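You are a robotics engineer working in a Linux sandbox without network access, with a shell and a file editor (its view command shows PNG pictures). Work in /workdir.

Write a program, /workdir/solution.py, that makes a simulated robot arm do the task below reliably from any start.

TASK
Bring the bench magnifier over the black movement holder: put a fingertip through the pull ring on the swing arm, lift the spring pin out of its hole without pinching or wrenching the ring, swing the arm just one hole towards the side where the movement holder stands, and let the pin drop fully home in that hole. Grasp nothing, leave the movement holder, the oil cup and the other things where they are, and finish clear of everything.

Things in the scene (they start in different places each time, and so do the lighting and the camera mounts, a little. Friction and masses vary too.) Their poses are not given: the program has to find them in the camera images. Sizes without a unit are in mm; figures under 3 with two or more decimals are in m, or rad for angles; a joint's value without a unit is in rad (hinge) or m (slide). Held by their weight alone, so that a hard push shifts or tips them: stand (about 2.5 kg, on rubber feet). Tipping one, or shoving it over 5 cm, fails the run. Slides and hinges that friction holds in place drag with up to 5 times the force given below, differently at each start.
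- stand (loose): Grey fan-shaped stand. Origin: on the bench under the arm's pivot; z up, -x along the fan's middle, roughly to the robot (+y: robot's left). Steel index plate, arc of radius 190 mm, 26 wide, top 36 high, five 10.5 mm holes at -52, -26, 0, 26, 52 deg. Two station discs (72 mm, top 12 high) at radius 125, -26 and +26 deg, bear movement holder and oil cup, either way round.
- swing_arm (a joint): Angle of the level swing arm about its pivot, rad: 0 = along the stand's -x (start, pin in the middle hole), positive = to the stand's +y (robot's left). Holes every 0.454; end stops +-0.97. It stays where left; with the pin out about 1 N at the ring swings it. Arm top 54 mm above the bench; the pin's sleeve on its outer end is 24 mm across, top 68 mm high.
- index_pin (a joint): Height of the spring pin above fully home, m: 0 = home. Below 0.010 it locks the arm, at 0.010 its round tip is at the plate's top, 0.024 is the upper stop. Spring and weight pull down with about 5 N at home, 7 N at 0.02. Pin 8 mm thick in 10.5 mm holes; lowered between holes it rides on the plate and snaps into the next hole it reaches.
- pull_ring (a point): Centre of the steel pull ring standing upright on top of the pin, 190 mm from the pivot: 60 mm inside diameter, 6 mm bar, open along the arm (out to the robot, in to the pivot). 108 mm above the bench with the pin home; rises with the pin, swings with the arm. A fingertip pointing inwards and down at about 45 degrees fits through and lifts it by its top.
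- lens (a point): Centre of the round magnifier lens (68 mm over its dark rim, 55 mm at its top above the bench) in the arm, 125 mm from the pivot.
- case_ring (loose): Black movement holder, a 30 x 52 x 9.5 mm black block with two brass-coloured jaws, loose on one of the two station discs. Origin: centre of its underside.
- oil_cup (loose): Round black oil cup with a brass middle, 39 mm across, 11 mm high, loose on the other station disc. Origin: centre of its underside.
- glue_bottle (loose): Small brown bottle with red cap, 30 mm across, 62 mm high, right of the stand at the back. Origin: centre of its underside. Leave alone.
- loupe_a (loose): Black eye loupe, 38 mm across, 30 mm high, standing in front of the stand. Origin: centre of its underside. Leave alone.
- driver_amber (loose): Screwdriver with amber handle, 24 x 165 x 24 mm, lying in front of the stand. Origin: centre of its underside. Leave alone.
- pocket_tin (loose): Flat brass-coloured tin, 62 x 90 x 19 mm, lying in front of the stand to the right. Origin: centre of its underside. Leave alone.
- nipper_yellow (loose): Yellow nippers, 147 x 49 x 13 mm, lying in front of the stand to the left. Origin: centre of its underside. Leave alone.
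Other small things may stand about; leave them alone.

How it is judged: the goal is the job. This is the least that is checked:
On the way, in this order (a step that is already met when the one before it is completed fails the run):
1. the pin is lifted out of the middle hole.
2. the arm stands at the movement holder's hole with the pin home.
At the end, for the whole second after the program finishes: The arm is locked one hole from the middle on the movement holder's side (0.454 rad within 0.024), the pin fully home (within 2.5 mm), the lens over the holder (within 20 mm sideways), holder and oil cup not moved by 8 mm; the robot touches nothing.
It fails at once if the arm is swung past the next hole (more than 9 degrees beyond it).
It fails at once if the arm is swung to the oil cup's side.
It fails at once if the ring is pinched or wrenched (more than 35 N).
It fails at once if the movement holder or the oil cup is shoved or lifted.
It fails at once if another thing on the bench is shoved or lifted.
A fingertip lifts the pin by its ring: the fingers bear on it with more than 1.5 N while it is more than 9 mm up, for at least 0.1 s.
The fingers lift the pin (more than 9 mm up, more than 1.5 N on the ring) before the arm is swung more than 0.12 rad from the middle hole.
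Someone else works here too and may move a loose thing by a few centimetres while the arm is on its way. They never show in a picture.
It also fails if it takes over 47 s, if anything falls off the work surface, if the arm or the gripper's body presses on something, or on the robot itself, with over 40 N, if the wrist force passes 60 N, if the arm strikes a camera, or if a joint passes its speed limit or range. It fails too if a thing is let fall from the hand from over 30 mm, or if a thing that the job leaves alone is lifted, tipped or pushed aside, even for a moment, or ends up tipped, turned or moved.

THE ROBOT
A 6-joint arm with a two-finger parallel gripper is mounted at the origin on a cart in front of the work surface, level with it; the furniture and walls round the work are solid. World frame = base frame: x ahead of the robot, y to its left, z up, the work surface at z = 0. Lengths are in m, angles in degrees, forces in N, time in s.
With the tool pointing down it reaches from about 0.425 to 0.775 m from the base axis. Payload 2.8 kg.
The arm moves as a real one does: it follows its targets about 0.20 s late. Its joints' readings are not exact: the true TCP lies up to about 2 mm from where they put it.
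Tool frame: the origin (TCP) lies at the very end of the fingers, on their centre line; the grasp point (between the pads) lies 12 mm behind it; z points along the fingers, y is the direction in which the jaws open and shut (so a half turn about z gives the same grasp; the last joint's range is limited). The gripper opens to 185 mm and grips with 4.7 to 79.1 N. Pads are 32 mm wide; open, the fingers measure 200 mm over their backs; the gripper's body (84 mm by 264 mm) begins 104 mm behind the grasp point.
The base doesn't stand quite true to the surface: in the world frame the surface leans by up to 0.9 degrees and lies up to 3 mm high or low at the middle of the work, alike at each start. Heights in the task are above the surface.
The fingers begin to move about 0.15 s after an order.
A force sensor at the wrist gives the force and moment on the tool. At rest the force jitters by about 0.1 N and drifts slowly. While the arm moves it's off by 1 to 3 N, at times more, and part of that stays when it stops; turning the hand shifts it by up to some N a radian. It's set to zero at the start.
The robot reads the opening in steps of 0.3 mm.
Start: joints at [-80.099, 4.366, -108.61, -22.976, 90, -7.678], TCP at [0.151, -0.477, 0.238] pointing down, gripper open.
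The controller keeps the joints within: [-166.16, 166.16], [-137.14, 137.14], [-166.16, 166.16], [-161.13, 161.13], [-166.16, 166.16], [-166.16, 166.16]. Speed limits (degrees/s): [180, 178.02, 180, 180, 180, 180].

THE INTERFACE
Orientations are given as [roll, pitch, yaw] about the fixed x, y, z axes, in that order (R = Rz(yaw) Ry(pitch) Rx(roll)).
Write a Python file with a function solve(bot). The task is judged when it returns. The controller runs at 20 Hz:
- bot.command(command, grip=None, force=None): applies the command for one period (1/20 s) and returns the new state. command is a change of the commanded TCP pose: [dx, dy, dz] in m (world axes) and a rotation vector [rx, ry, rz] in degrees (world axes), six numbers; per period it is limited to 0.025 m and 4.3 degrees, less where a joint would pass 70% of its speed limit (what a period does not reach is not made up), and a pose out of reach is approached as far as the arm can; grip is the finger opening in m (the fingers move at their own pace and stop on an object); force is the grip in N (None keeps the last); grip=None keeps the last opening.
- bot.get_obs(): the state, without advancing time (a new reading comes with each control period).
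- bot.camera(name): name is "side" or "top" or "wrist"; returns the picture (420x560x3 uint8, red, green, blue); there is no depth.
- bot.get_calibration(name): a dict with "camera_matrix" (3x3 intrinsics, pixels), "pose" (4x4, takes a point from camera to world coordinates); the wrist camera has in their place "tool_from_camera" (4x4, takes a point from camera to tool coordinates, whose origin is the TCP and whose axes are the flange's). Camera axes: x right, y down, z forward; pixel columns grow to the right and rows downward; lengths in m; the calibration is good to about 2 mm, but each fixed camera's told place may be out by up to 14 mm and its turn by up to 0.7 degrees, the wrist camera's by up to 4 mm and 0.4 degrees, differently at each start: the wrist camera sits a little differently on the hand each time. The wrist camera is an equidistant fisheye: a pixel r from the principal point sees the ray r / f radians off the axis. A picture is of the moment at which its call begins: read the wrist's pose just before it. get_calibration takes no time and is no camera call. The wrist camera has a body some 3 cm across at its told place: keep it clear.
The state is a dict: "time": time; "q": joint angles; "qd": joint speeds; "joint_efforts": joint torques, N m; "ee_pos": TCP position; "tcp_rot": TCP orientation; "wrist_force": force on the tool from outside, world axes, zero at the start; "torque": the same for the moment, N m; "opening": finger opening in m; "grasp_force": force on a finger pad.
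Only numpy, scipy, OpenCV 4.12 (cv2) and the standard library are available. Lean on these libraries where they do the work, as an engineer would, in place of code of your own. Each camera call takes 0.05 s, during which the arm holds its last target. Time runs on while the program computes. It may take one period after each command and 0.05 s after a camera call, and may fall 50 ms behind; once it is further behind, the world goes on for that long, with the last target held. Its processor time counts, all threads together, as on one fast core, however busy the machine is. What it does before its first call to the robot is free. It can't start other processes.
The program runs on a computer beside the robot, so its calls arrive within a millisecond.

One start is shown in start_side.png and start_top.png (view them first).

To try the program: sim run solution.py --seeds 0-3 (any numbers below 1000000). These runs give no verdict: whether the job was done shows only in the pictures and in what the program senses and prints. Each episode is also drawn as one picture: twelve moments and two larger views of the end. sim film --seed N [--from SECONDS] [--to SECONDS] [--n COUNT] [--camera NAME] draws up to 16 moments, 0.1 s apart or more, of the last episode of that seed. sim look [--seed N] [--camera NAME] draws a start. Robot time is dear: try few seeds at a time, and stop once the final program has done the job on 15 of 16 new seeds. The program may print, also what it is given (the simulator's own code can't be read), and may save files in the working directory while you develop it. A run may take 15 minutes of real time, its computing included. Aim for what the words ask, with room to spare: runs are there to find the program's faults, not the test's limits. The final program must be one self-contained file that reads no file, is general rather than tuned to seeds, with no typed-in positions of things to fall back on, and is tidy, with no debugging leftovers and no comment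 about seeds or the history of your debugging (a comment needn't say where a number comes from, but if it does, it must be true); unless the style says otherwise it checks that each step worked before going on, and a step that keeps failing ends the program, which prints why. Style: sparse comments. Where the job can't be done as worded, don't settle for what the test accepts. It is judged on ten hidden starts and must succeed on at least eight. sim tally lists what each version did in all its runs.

View /workdir/start_side.png

View /workdir/start_top.png

```bash
cd /workdir; ls -la; sim --help; nproc; python3 -c "import cv2, scipy; print(cv2.__version__, scipy.__version__)"
```

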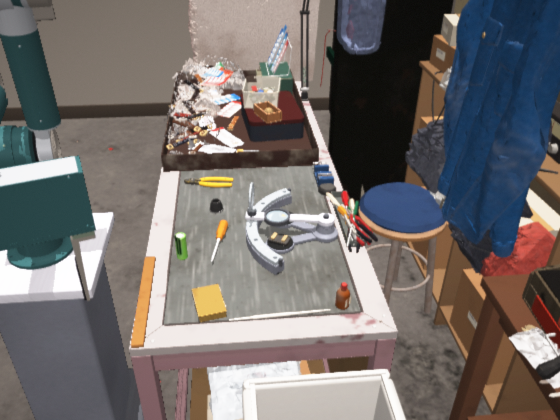

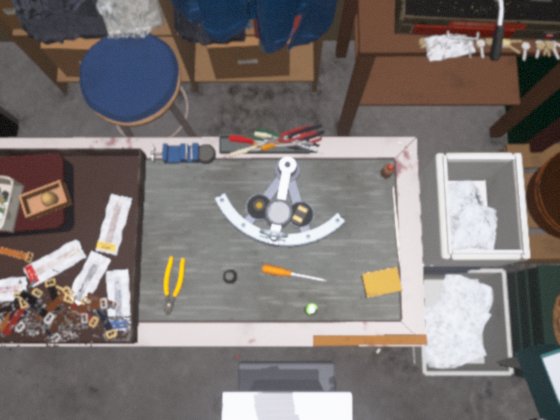

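```text
total 684
drwxr-xr-x  3 agent agent   4096 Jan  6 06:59 .
drwxr-xr-x 23 root  root    4096 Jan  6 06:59 ..
drwxr-xr-x  2 agent agent   4096 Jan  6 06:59 pics
-rw-r--r--  1 agent agent 323765 Jan  1  1970 start_side.png
-rw-r--r--  1 agent agent 359491 Jan  1  1970 start_top.png
usage: sim [-h] {run,look,film,tally} ...

positional arguments:
  {run,look,film,tally}

options:
  -h, --help            show this help message and exit
4
4.12.0 1.16.1
```

```bash
cd /workdir; sim run --help; sim look --help; sim film --help; mkdir -p d; cat > probe.py <<'E'
import numpy as np, cv2, pickle, time
def solve(bot):
    np.set_printoptions(precision=4,suppress=True)
    o=bot.get_obs(); print(o)
    D={}
    for n in ['side','top','wrist']:
        c=bot.get_calibration(n); print(n,c)
        D[n]=(c,bot.camera(n))
    pickle.dump(D,open('d/p%d.pkl'%(int(D['top'][1].sum())),'wb'))
E
sim run probe.py --seeds 0; ls d pics
```

```text
usage: sim run [-h] [--seeds SEEDS] [--film] program

positional arguments:
  program

options:
  -h, --help     show this help message and exit
  --seeds SEEDS
  --film
usage: sim look [-h] [--seed SEED] [--camera CAMERA]

options:
  -h, --help       show this help message and exit
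  --seed SEED
  --camera CAMERA
usage: sim film [-h] [--seed SEED] [--from START] [--to STOP] [--n N]
                [--camera CAMERA]

options:
  -h, --help       show this help message and exit
  --seed SEED
  --from START
  --to STOP
  --n N
  --camera CAMERA
seed 0: ran (1.45 s)
  peaks (forces smoothed over 0.04 s; joint_speed as a share of its limit): {'wrist_N': 0.14, 'joint_speed': 0.0}
  printed:
    {'time': 0.0, 'q': array([ -80.1001,    4.3969, -108.6565,  -22.945 ,   90.0006,   -7.6805]), 'qd': array([ 0.0841, -0.0468, -0.1583, -0.0678, -0.147 , -0.008 ]), 'joint_efforts': array([ -0.212 , -27.7704,  23.7354,  -5.4287,  -0.0316,   0.014 ]), 'ee_pos': array([ 0.1509, -0.4762,  0.2377]), 'tcp_rot': array([-179.9849,    0.1073,  -72.4195]), 'wrist_force': array([0., 0., 0.]), 'torque': array([-0.0001, -0.0008,  0.0005]), 'grasp_force': 0.0, 'opening': 0.184704}
    side {'camera_matrix': array([[528.512 ,   0.    , 274.5869],
           [  0.    , 528.512 , 211.8308],
           [  0.    ,   0.    ,   1.    ]]), 'pose': array([[ 0.9934, -0.0714,  0.0895,  0.4464],
           [-0.1138, -0.5336,  0.8381, -1.0954],
           [-0.0121, -0.8427, -0.5382,  0.796 ],
           [ 0.    ,  0.    ,  0.    ,  1.    ]])}
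    top {'camera_matrix': array([[535.2881,   0.    , 281.4696],
           [  0.    , 535.2881, 218.6527],
           [  0.    ,   0.    ,   1.    ]]), 'pose': array([[-0.0031, -0.9815,  0.1913,  0.338 ],
           [-1.    ,  0.0023, -0.0044,  0.0294],
           [ 0.0039, -0.1913, -0.9815,  1.3858],
           [ 0.    ,  0.    ,  0.    ,  1.    ]])}
    wrist {'camera_matrix': array([[325.1923,   0.    , 280.8168],
           [  0.    , 325.1923, 212.5815],
           [  0.    ,   0.    ,   1.    ]]), 'tool_from_camera': array([[-0.0013, -0.9726, -0.2325,  0.0762],
           [ 1.    , -0.0012, -0.0007,  0.0193],
           [ 0.0004, -0.2325,  0.9726, -0.2108],
           [ 0.    ,  0.    ,  0.    ,  1.    ]])}
1 run
d:
p80497908.pkl

pics:
```

```bash
cd /workdir; for s in 1 2 3; do sim look --seed $s --camera top; done; sim look --seed 0 --camera wrist; ls pics; python3 -c "
import pickle,cv2,numpy as np
D=pickle.load(open('d/p80497908.pkl','rb'))
a=cv2.resize(D['top'][1][140:270,200:360],None,fx=5,fy=5,interpolation=cv2.INTER_CUBIC)
b=cv2.resize(D['side'][1][160:290,210:370],None,fx=5,fy=5,interpolation=cv2.INTER_CUBIC)
cv2.imwrite('d/z.png',np.hstack([a,b])[...,::-1])"
```

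View /workdir/d/z.png

```text
picture: /workdir/pics/look_1.png
picture: /workdir/pics/look_2.png
picture: /workdir/pics/look_3.png
picture: /workdir/pics/look_4.png
look_1.png
look_2.png
look_3.png
look_4.png
```

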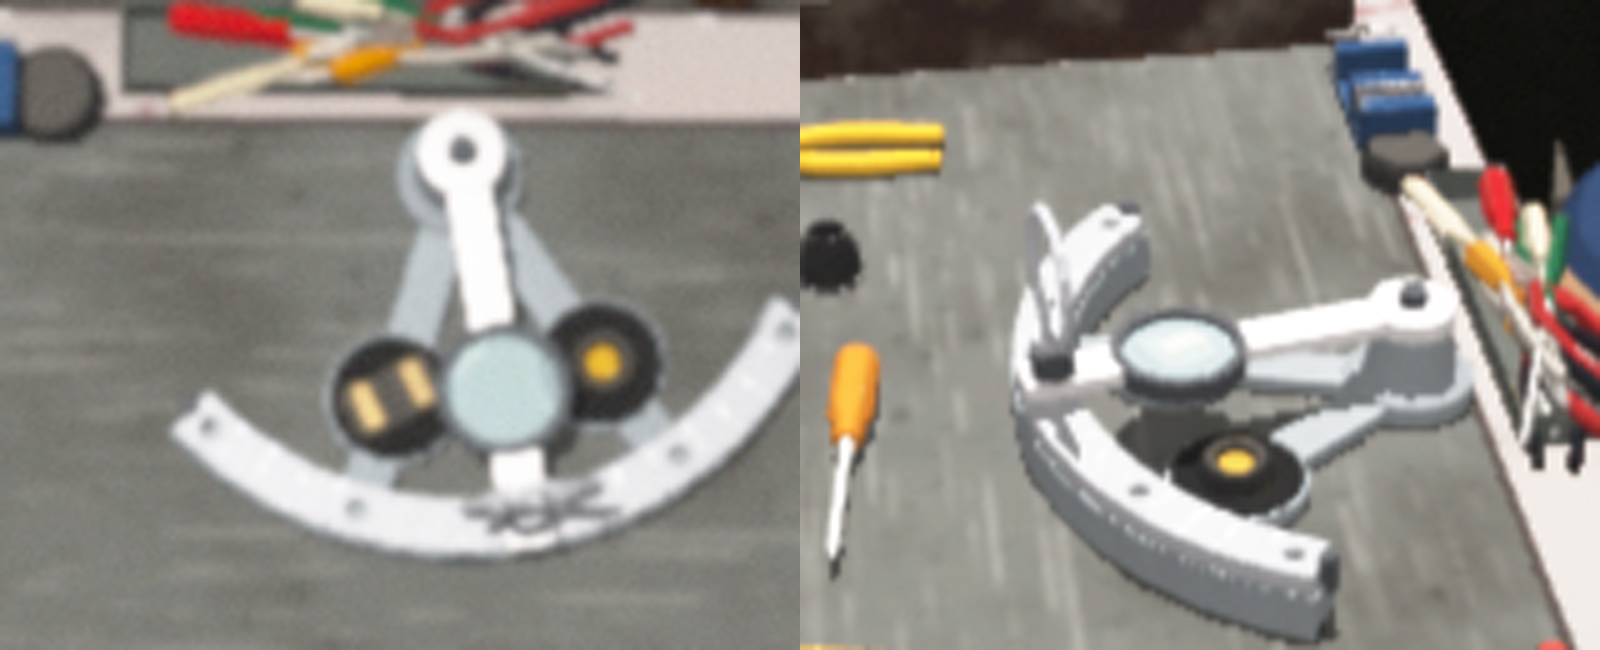

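```bash
cd /workdir; python3 -c "
import cv2,numpy as np
I=[cv2.imread('pics/look_%d.png'%i) for i in (1,2,3,4)]
print([i.shape for i in I])
cv2.imwrite('d/z.png',np.vstack([np.hstack(I[:2]),np.hstack(I[2:])]))"
```

View /workdir/d/z.png

```text
[(420, 560, 3), (420, 560, 3), (420, 560, 3), (420, 560, 3)]
```

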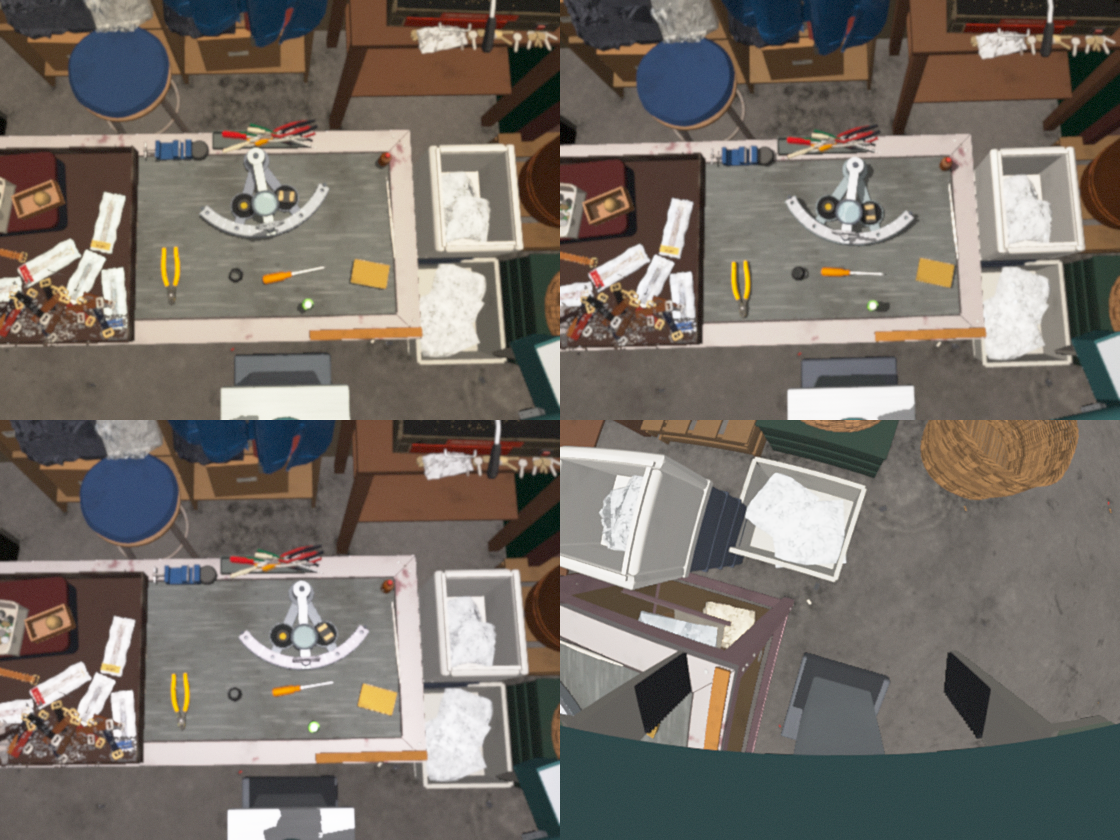

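```bash
cd /workdir; cat > probe.py <<'E'
import numpy as np, cv2, pickle, time
from scipy.spatial.transform import Rotation as Rot
def proj(P,K,T):
    c=(P-T[:3,3])@T[:3,:3]
    return c[...,:2]/c[...,2:]*K[0,0]+K[:2,2]
def coarse(img,cal):
    s=0.003
    xs=np.arange(0.3,1.0,s); ys=np.arange(-0.5,0.5,s)
    X,Y=np.meshgrid(xs,ys,indexing='ij')
    uv=proj(np.dstack([X,Y,X*0+0.04]),cal['camera_matrix'],cal['pose']).astype(np.float32)
    g=cv2.remap(img.min(2),uv,None,cv2.INTER_LINEAR).astype(np.float32)
    g-=cv2.GaussianBlur(g,(0,0),10)
    tx=np.arange(-0.24,0.03,s); ty=np.arange(-0.22,0.22,s)
    U,V=np.meshgrid(tx,ty,indexing='ij')
    best=(-1,)
    for yaw in np.radians(np.arange(-30,31,2)):
        r=np.hypot(U,V); a=np.arctan2(V,-U)+yaw
        u,v=r*np.cos(a),r*np.sin(a)
        t=np.zeros(U.shape,np.float32)
        t[(abs(r-.19)<.013)&(abs(a)<1.0)]=1
        t[(abs(v)<.011)&(u>0)&(u<.19)|(r<.02)]=1
        t[np.hypot(u-.125*np.cos(.454),abs(v)-.125*np.sin(.454))<.034]=-.7
        t[np.hypot(u-.125,v)<.028]=.6
        t-=cv2.GaussianBlur(t,(0,0),10)
        m=cv2.matchTemplate(g,t,cv2.TM_CCOEFF_NORMED)
        _,sc,_,(j,i)=cv2.minMaxLoc(m)
        if sc>best[0]: best=(sc,xs[i]-tx[0],ys[j]-ty[0],yaw)
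    return best
def toolR(yaw,dip):
    return Rot.from_euler('z',yaw)*Rot.from_euler('y',dip-np.pi/2)*Rot.from_euler('x',np.pi)
class A:
    def __init__(s,bot):
        s.bot=bot;o=bot.get_obs();s.p=np.array(o['ee_pos']);s.R=Rot.from_euler('xyz',o['tcp_rot'],degrees=True)
    def go(s,p,R,T,grip=None):
        p0,R0=s.p,s.R; rv=(R*R0.inv()).as_rotvec(); n=int(T*20)
        for k in range(1,n+1):
            t=k/n;t=t*t*(3-2*t)
            pn=p0+(p-p0)*t;Rn=Rot.from_rotvec(rv*t)*R0
            s.bot.command(np.r_[pn-s.p,(Rn*s.R.inv()).as_rotvec(degrees=True)],grip=grip);s.p,s.R=pn,Rn
        for k in range(10): o=s.bot.command(np.zeros(6))
        print(o['time'],o['q'],o['ee_pos']-p,o['wrist_force'],o['opening'])
def solve(bot):
    np.set_printoptions(precision=4,suppress=True)
    D=[]
    def snap():
        o=bot.get_obs()
        D.append(dict(o=o,**{n:(bot.get_calibration(n),bot.camera(n)) for n in ['wrist','side','top']}))
    snap()
    sc,x,y,yaw=coarse(D[0]['top'][1],D[0]['top'][0]); print(sc,x,y,np.degrees(yaw),bot.get_obs()['time'])
    a=A(bot); d=np.array([np.cos(yaw),np.sin(yaw),0]); ring=np.array([x,y,.108])-.19*d
    a.go(np.array([.43,-.28,.28]),toolR(-.6,np.radians(80)),1.5,0.0)
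    a.go(ring+[0,0,.12],toolR(yaw,np.radians(70)),2);snap()
    a.go(ring-.06*d+[0,0,.06],toolR(yaw,np.radians(45)),2);snap()
    a.go(ring-.045*d+[0,0,.02],toolR(yaw,np.radians(45)),1);snap()
    for sg in (1,-1):
        a.go(ring-.06*d+[0,0,.09],toolR(yaw,np.radians(45)),1.5)
        y2=yaw+sg*.454;d2=np.array([np.cos(y2),np.sin(y2),0])
        a.go(np.array([x,y,.17])-.25*d2,toolR(y2,np.radians(45)),2);snap()
    pickle.dump(D,open('d/q_%.3f.pkl'%x,'wb'))
E
sim run probe.py --seeds 0-1; ls d pics
```

```text
seed 0: stopped at 6.56 s: the arm or the gripper's body pressed on something with over 40 N (6.56 s)
  peaks (forces smoothed over 0.04 s; joint_speed as a share of its limit): {'wrist_N': 11.6, 'joint_speed': 0.52}
  printed:
    0.7706198692321777 0.7230000000000001 -0.003999999999999754 10.0 0.15
    2.15 [ -41.3099   -0.8289 -113.8235  -33.0232   91.2032   -6.7776] [-0.0005 -0.0007  0.0007] [-3.483 -0.386 -1.208] 0.000312
    4.65 [ -15.6631    7.1367 -128.9125  -64.3501   98.535   -24.2528] [ 0.0001 -0.0008  0.001 ] [-5.6443 -3.4493 -1.6852] 0.000312
seed 1: stopped at 6.42 s: the arm or the gripper's body pressed on something with over 40 N (6.42 s)
  peaks (forces smoothed over 0.04 s; joint_speed as a share of its limit): {'wrist_N': 3.45, 'joint_speed': 0.58}
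  printed:
    0.732907235622406 0.7170000000000001 0.08000000000000032 10.0 0.15
    2.15 [ -41.3102   -0.8285 -113.8206  -33.02     91.204    -6.7787] [-0.0005 -0.0007  0.0007] [0.8402 2.3743 0.4971] 0.000312
    4.65 [  -4.9191    6.7926 -130.7097  -66.9277   95.0427  -14.0072] [-0.0006 -0.0008  0.0003] [0.0012 4.1927 1.2224] 0.000312
seed 0 drawn, picture: /workdir/pics/film_3_0.png
seed 1 drawn, picture: /workdir/pics/film_3_1.png
2 run
d:
p80497908.pkl
z.png

pics:
film_3_0.png
film_3_1.png
look_1.png
look_2.png
look_3.png
look_4.png
```

View /workdir/pics/film_3_0.png

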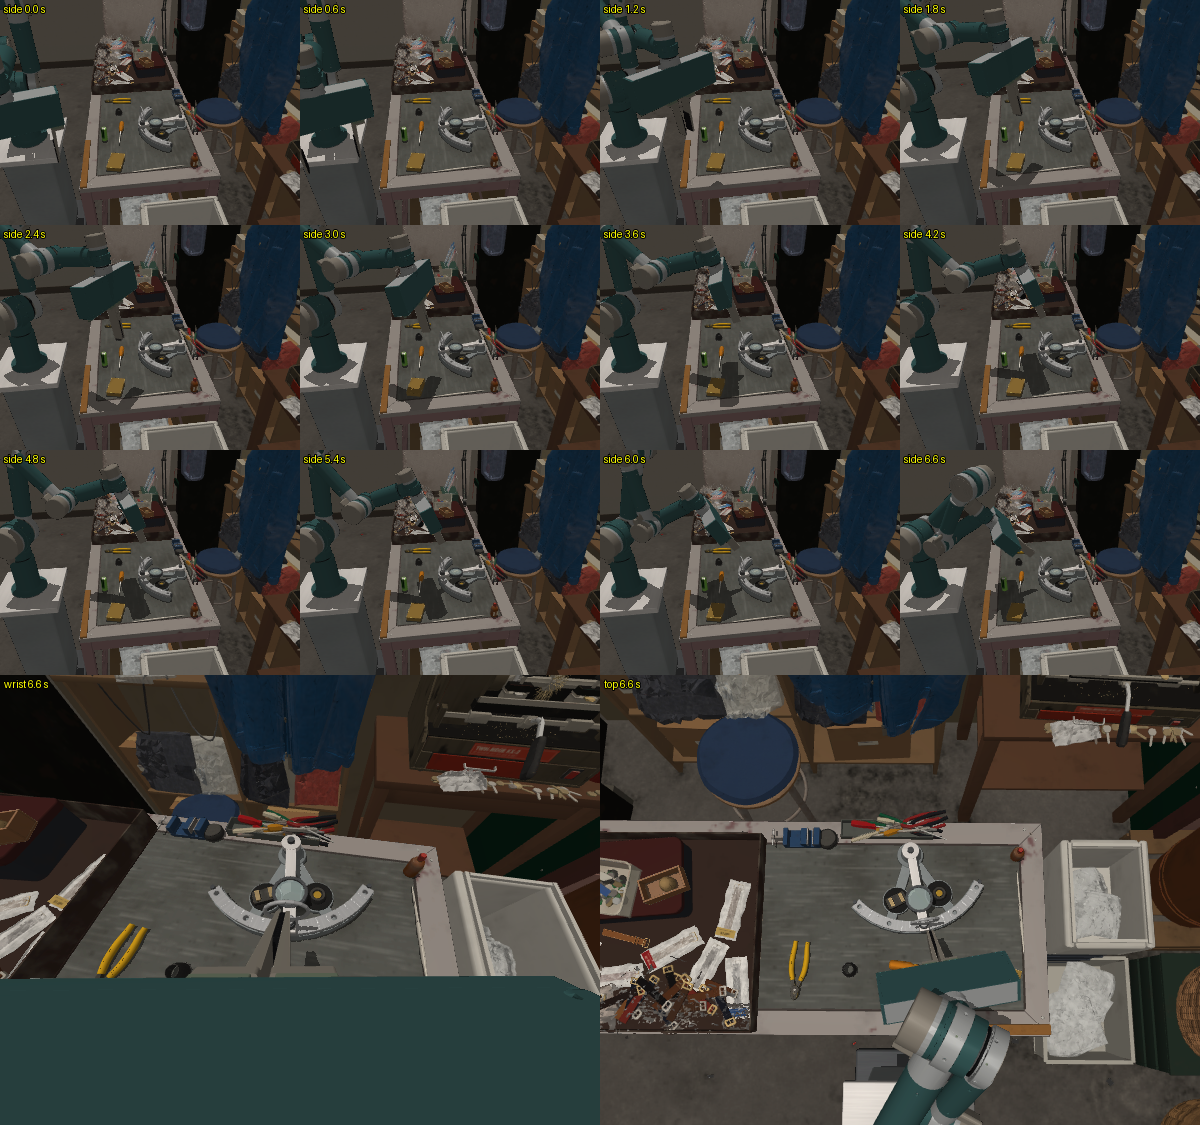

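```bash
cd /workdir; python3 - <<'E'
s=open('probe.py').read()
s=s.replace("s.bot.command(np.r_[pn-s.p,(Rn*s.R.inv()).as_rotvec(degrees=True)],grip=grip);s.p,s.R=pn,Rn",
"o=s.bot.command(np.r_[pn-s.p,(Rn*s.R.inv()).as_rotvec(degrees=True)],grip=grip);s.p,s.R=pn,Rn;LOG.append(o)")
s=s.replace("class A:","LOG=[]\nclass A:")
i=s.index("    a.go(ring+[0,0,.12]")
s=s[:i]+"""    a.go(ring+[0,0,.12],toolR(yaw,np.radians(80)),2);snap()
    a.go(ring-.03*d+[0,0,.08],toolR(yaw,np.radians(70)),2);snap()
    a.go(ring+[0,0,.08],toolR(yaw,np.radians(55)),2);snap()
    a.go(ring+[.05,0,.12],toolR(yaw+.4,np.radians(55)),2,0.05);snap()
    a.go(ring+[.05,0,.12],toolR(yaw-.5,np.radians(55)),2,.1);snap()
    a.go(ring+[.1,0,.2],toolR(-1.2,np.radians(90)),3,0);snap()
    pickle.dump((D,LOG),open('d/q_%.3f.pkl'%x,'wb'))
"""
open('probe.py','w').write(s)
E
sim run probe.py --seeds 0; ls d pics
```

```text
seed 0: ran (20.35 s)
  peaks (forces smoothed over 0.04 s; joint_speed as a share of its limit): {'wrist_N': 1.34, 'joint_speed': 0.28}
  printed:
    0.7706198692321777 0.7230000000000001 -0.003999999999999754 10.0 0.15
    2.15 [ -41.3099   -0.8289 -113.8235  -33.0232   91.2032   -6.7776] [-0.0005 -0.0007  0.0007] [-3.483 -0.386 -1.208] 0.000312
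    4.65 [ -13.2539    7.1487 -116.7811  -43.2551   93.9499  -22.8966] [-0.     -0.0008  0.0009] [-5.9806 -3.5006 -0.8976] 0.000312
    7.3 [ -17.4387    9.9688 -138.3698  -76.3687   99.102   -25.9923] [ 0.0002 -0.0005  0.001 ] [-5.6308 -3.37   -1.5881] 0.000312
    9.95 [ -19.8591   28.425  -146.8721 -116.6934  106.6233  -25.1678] [ 0.0001 -0.0005  0.001 ] [-5.0312 -3.4699 -2.5033] 0.000312
    12.6 [ -23.6818   17.5154 -128.4138  -77.085   118.6873  -51.117 ] [-0.     -0.0004  0.0006] [-5.2842 -4.915  -2.5609] 0.04992
    15.25 [  -7.0376   24.4627 -133.7657 -102.7981   83.3434    9.5431] [-0.     -0.0007  0.0009] [-3.643  -1.6535 -2.429 ] 0.100152
    18.9 [ -9.3461  23.2418 -68.7624  -2.0462  89.8806  59.4039] [-0.0001 -0.0005  0.0008] [-0.3864  0.179  -0.1359] 0.000312
seed 0 drawn, picture: /workdir/pics/film_4_0.png
1 run
d:
p80497908.pkl
q_0.723.pkl
z.png

pics:
film_3_0.png
film_3_1.png
film_4_0.png
look_1.png
look_2.png
look_3.png
look_4.png
```

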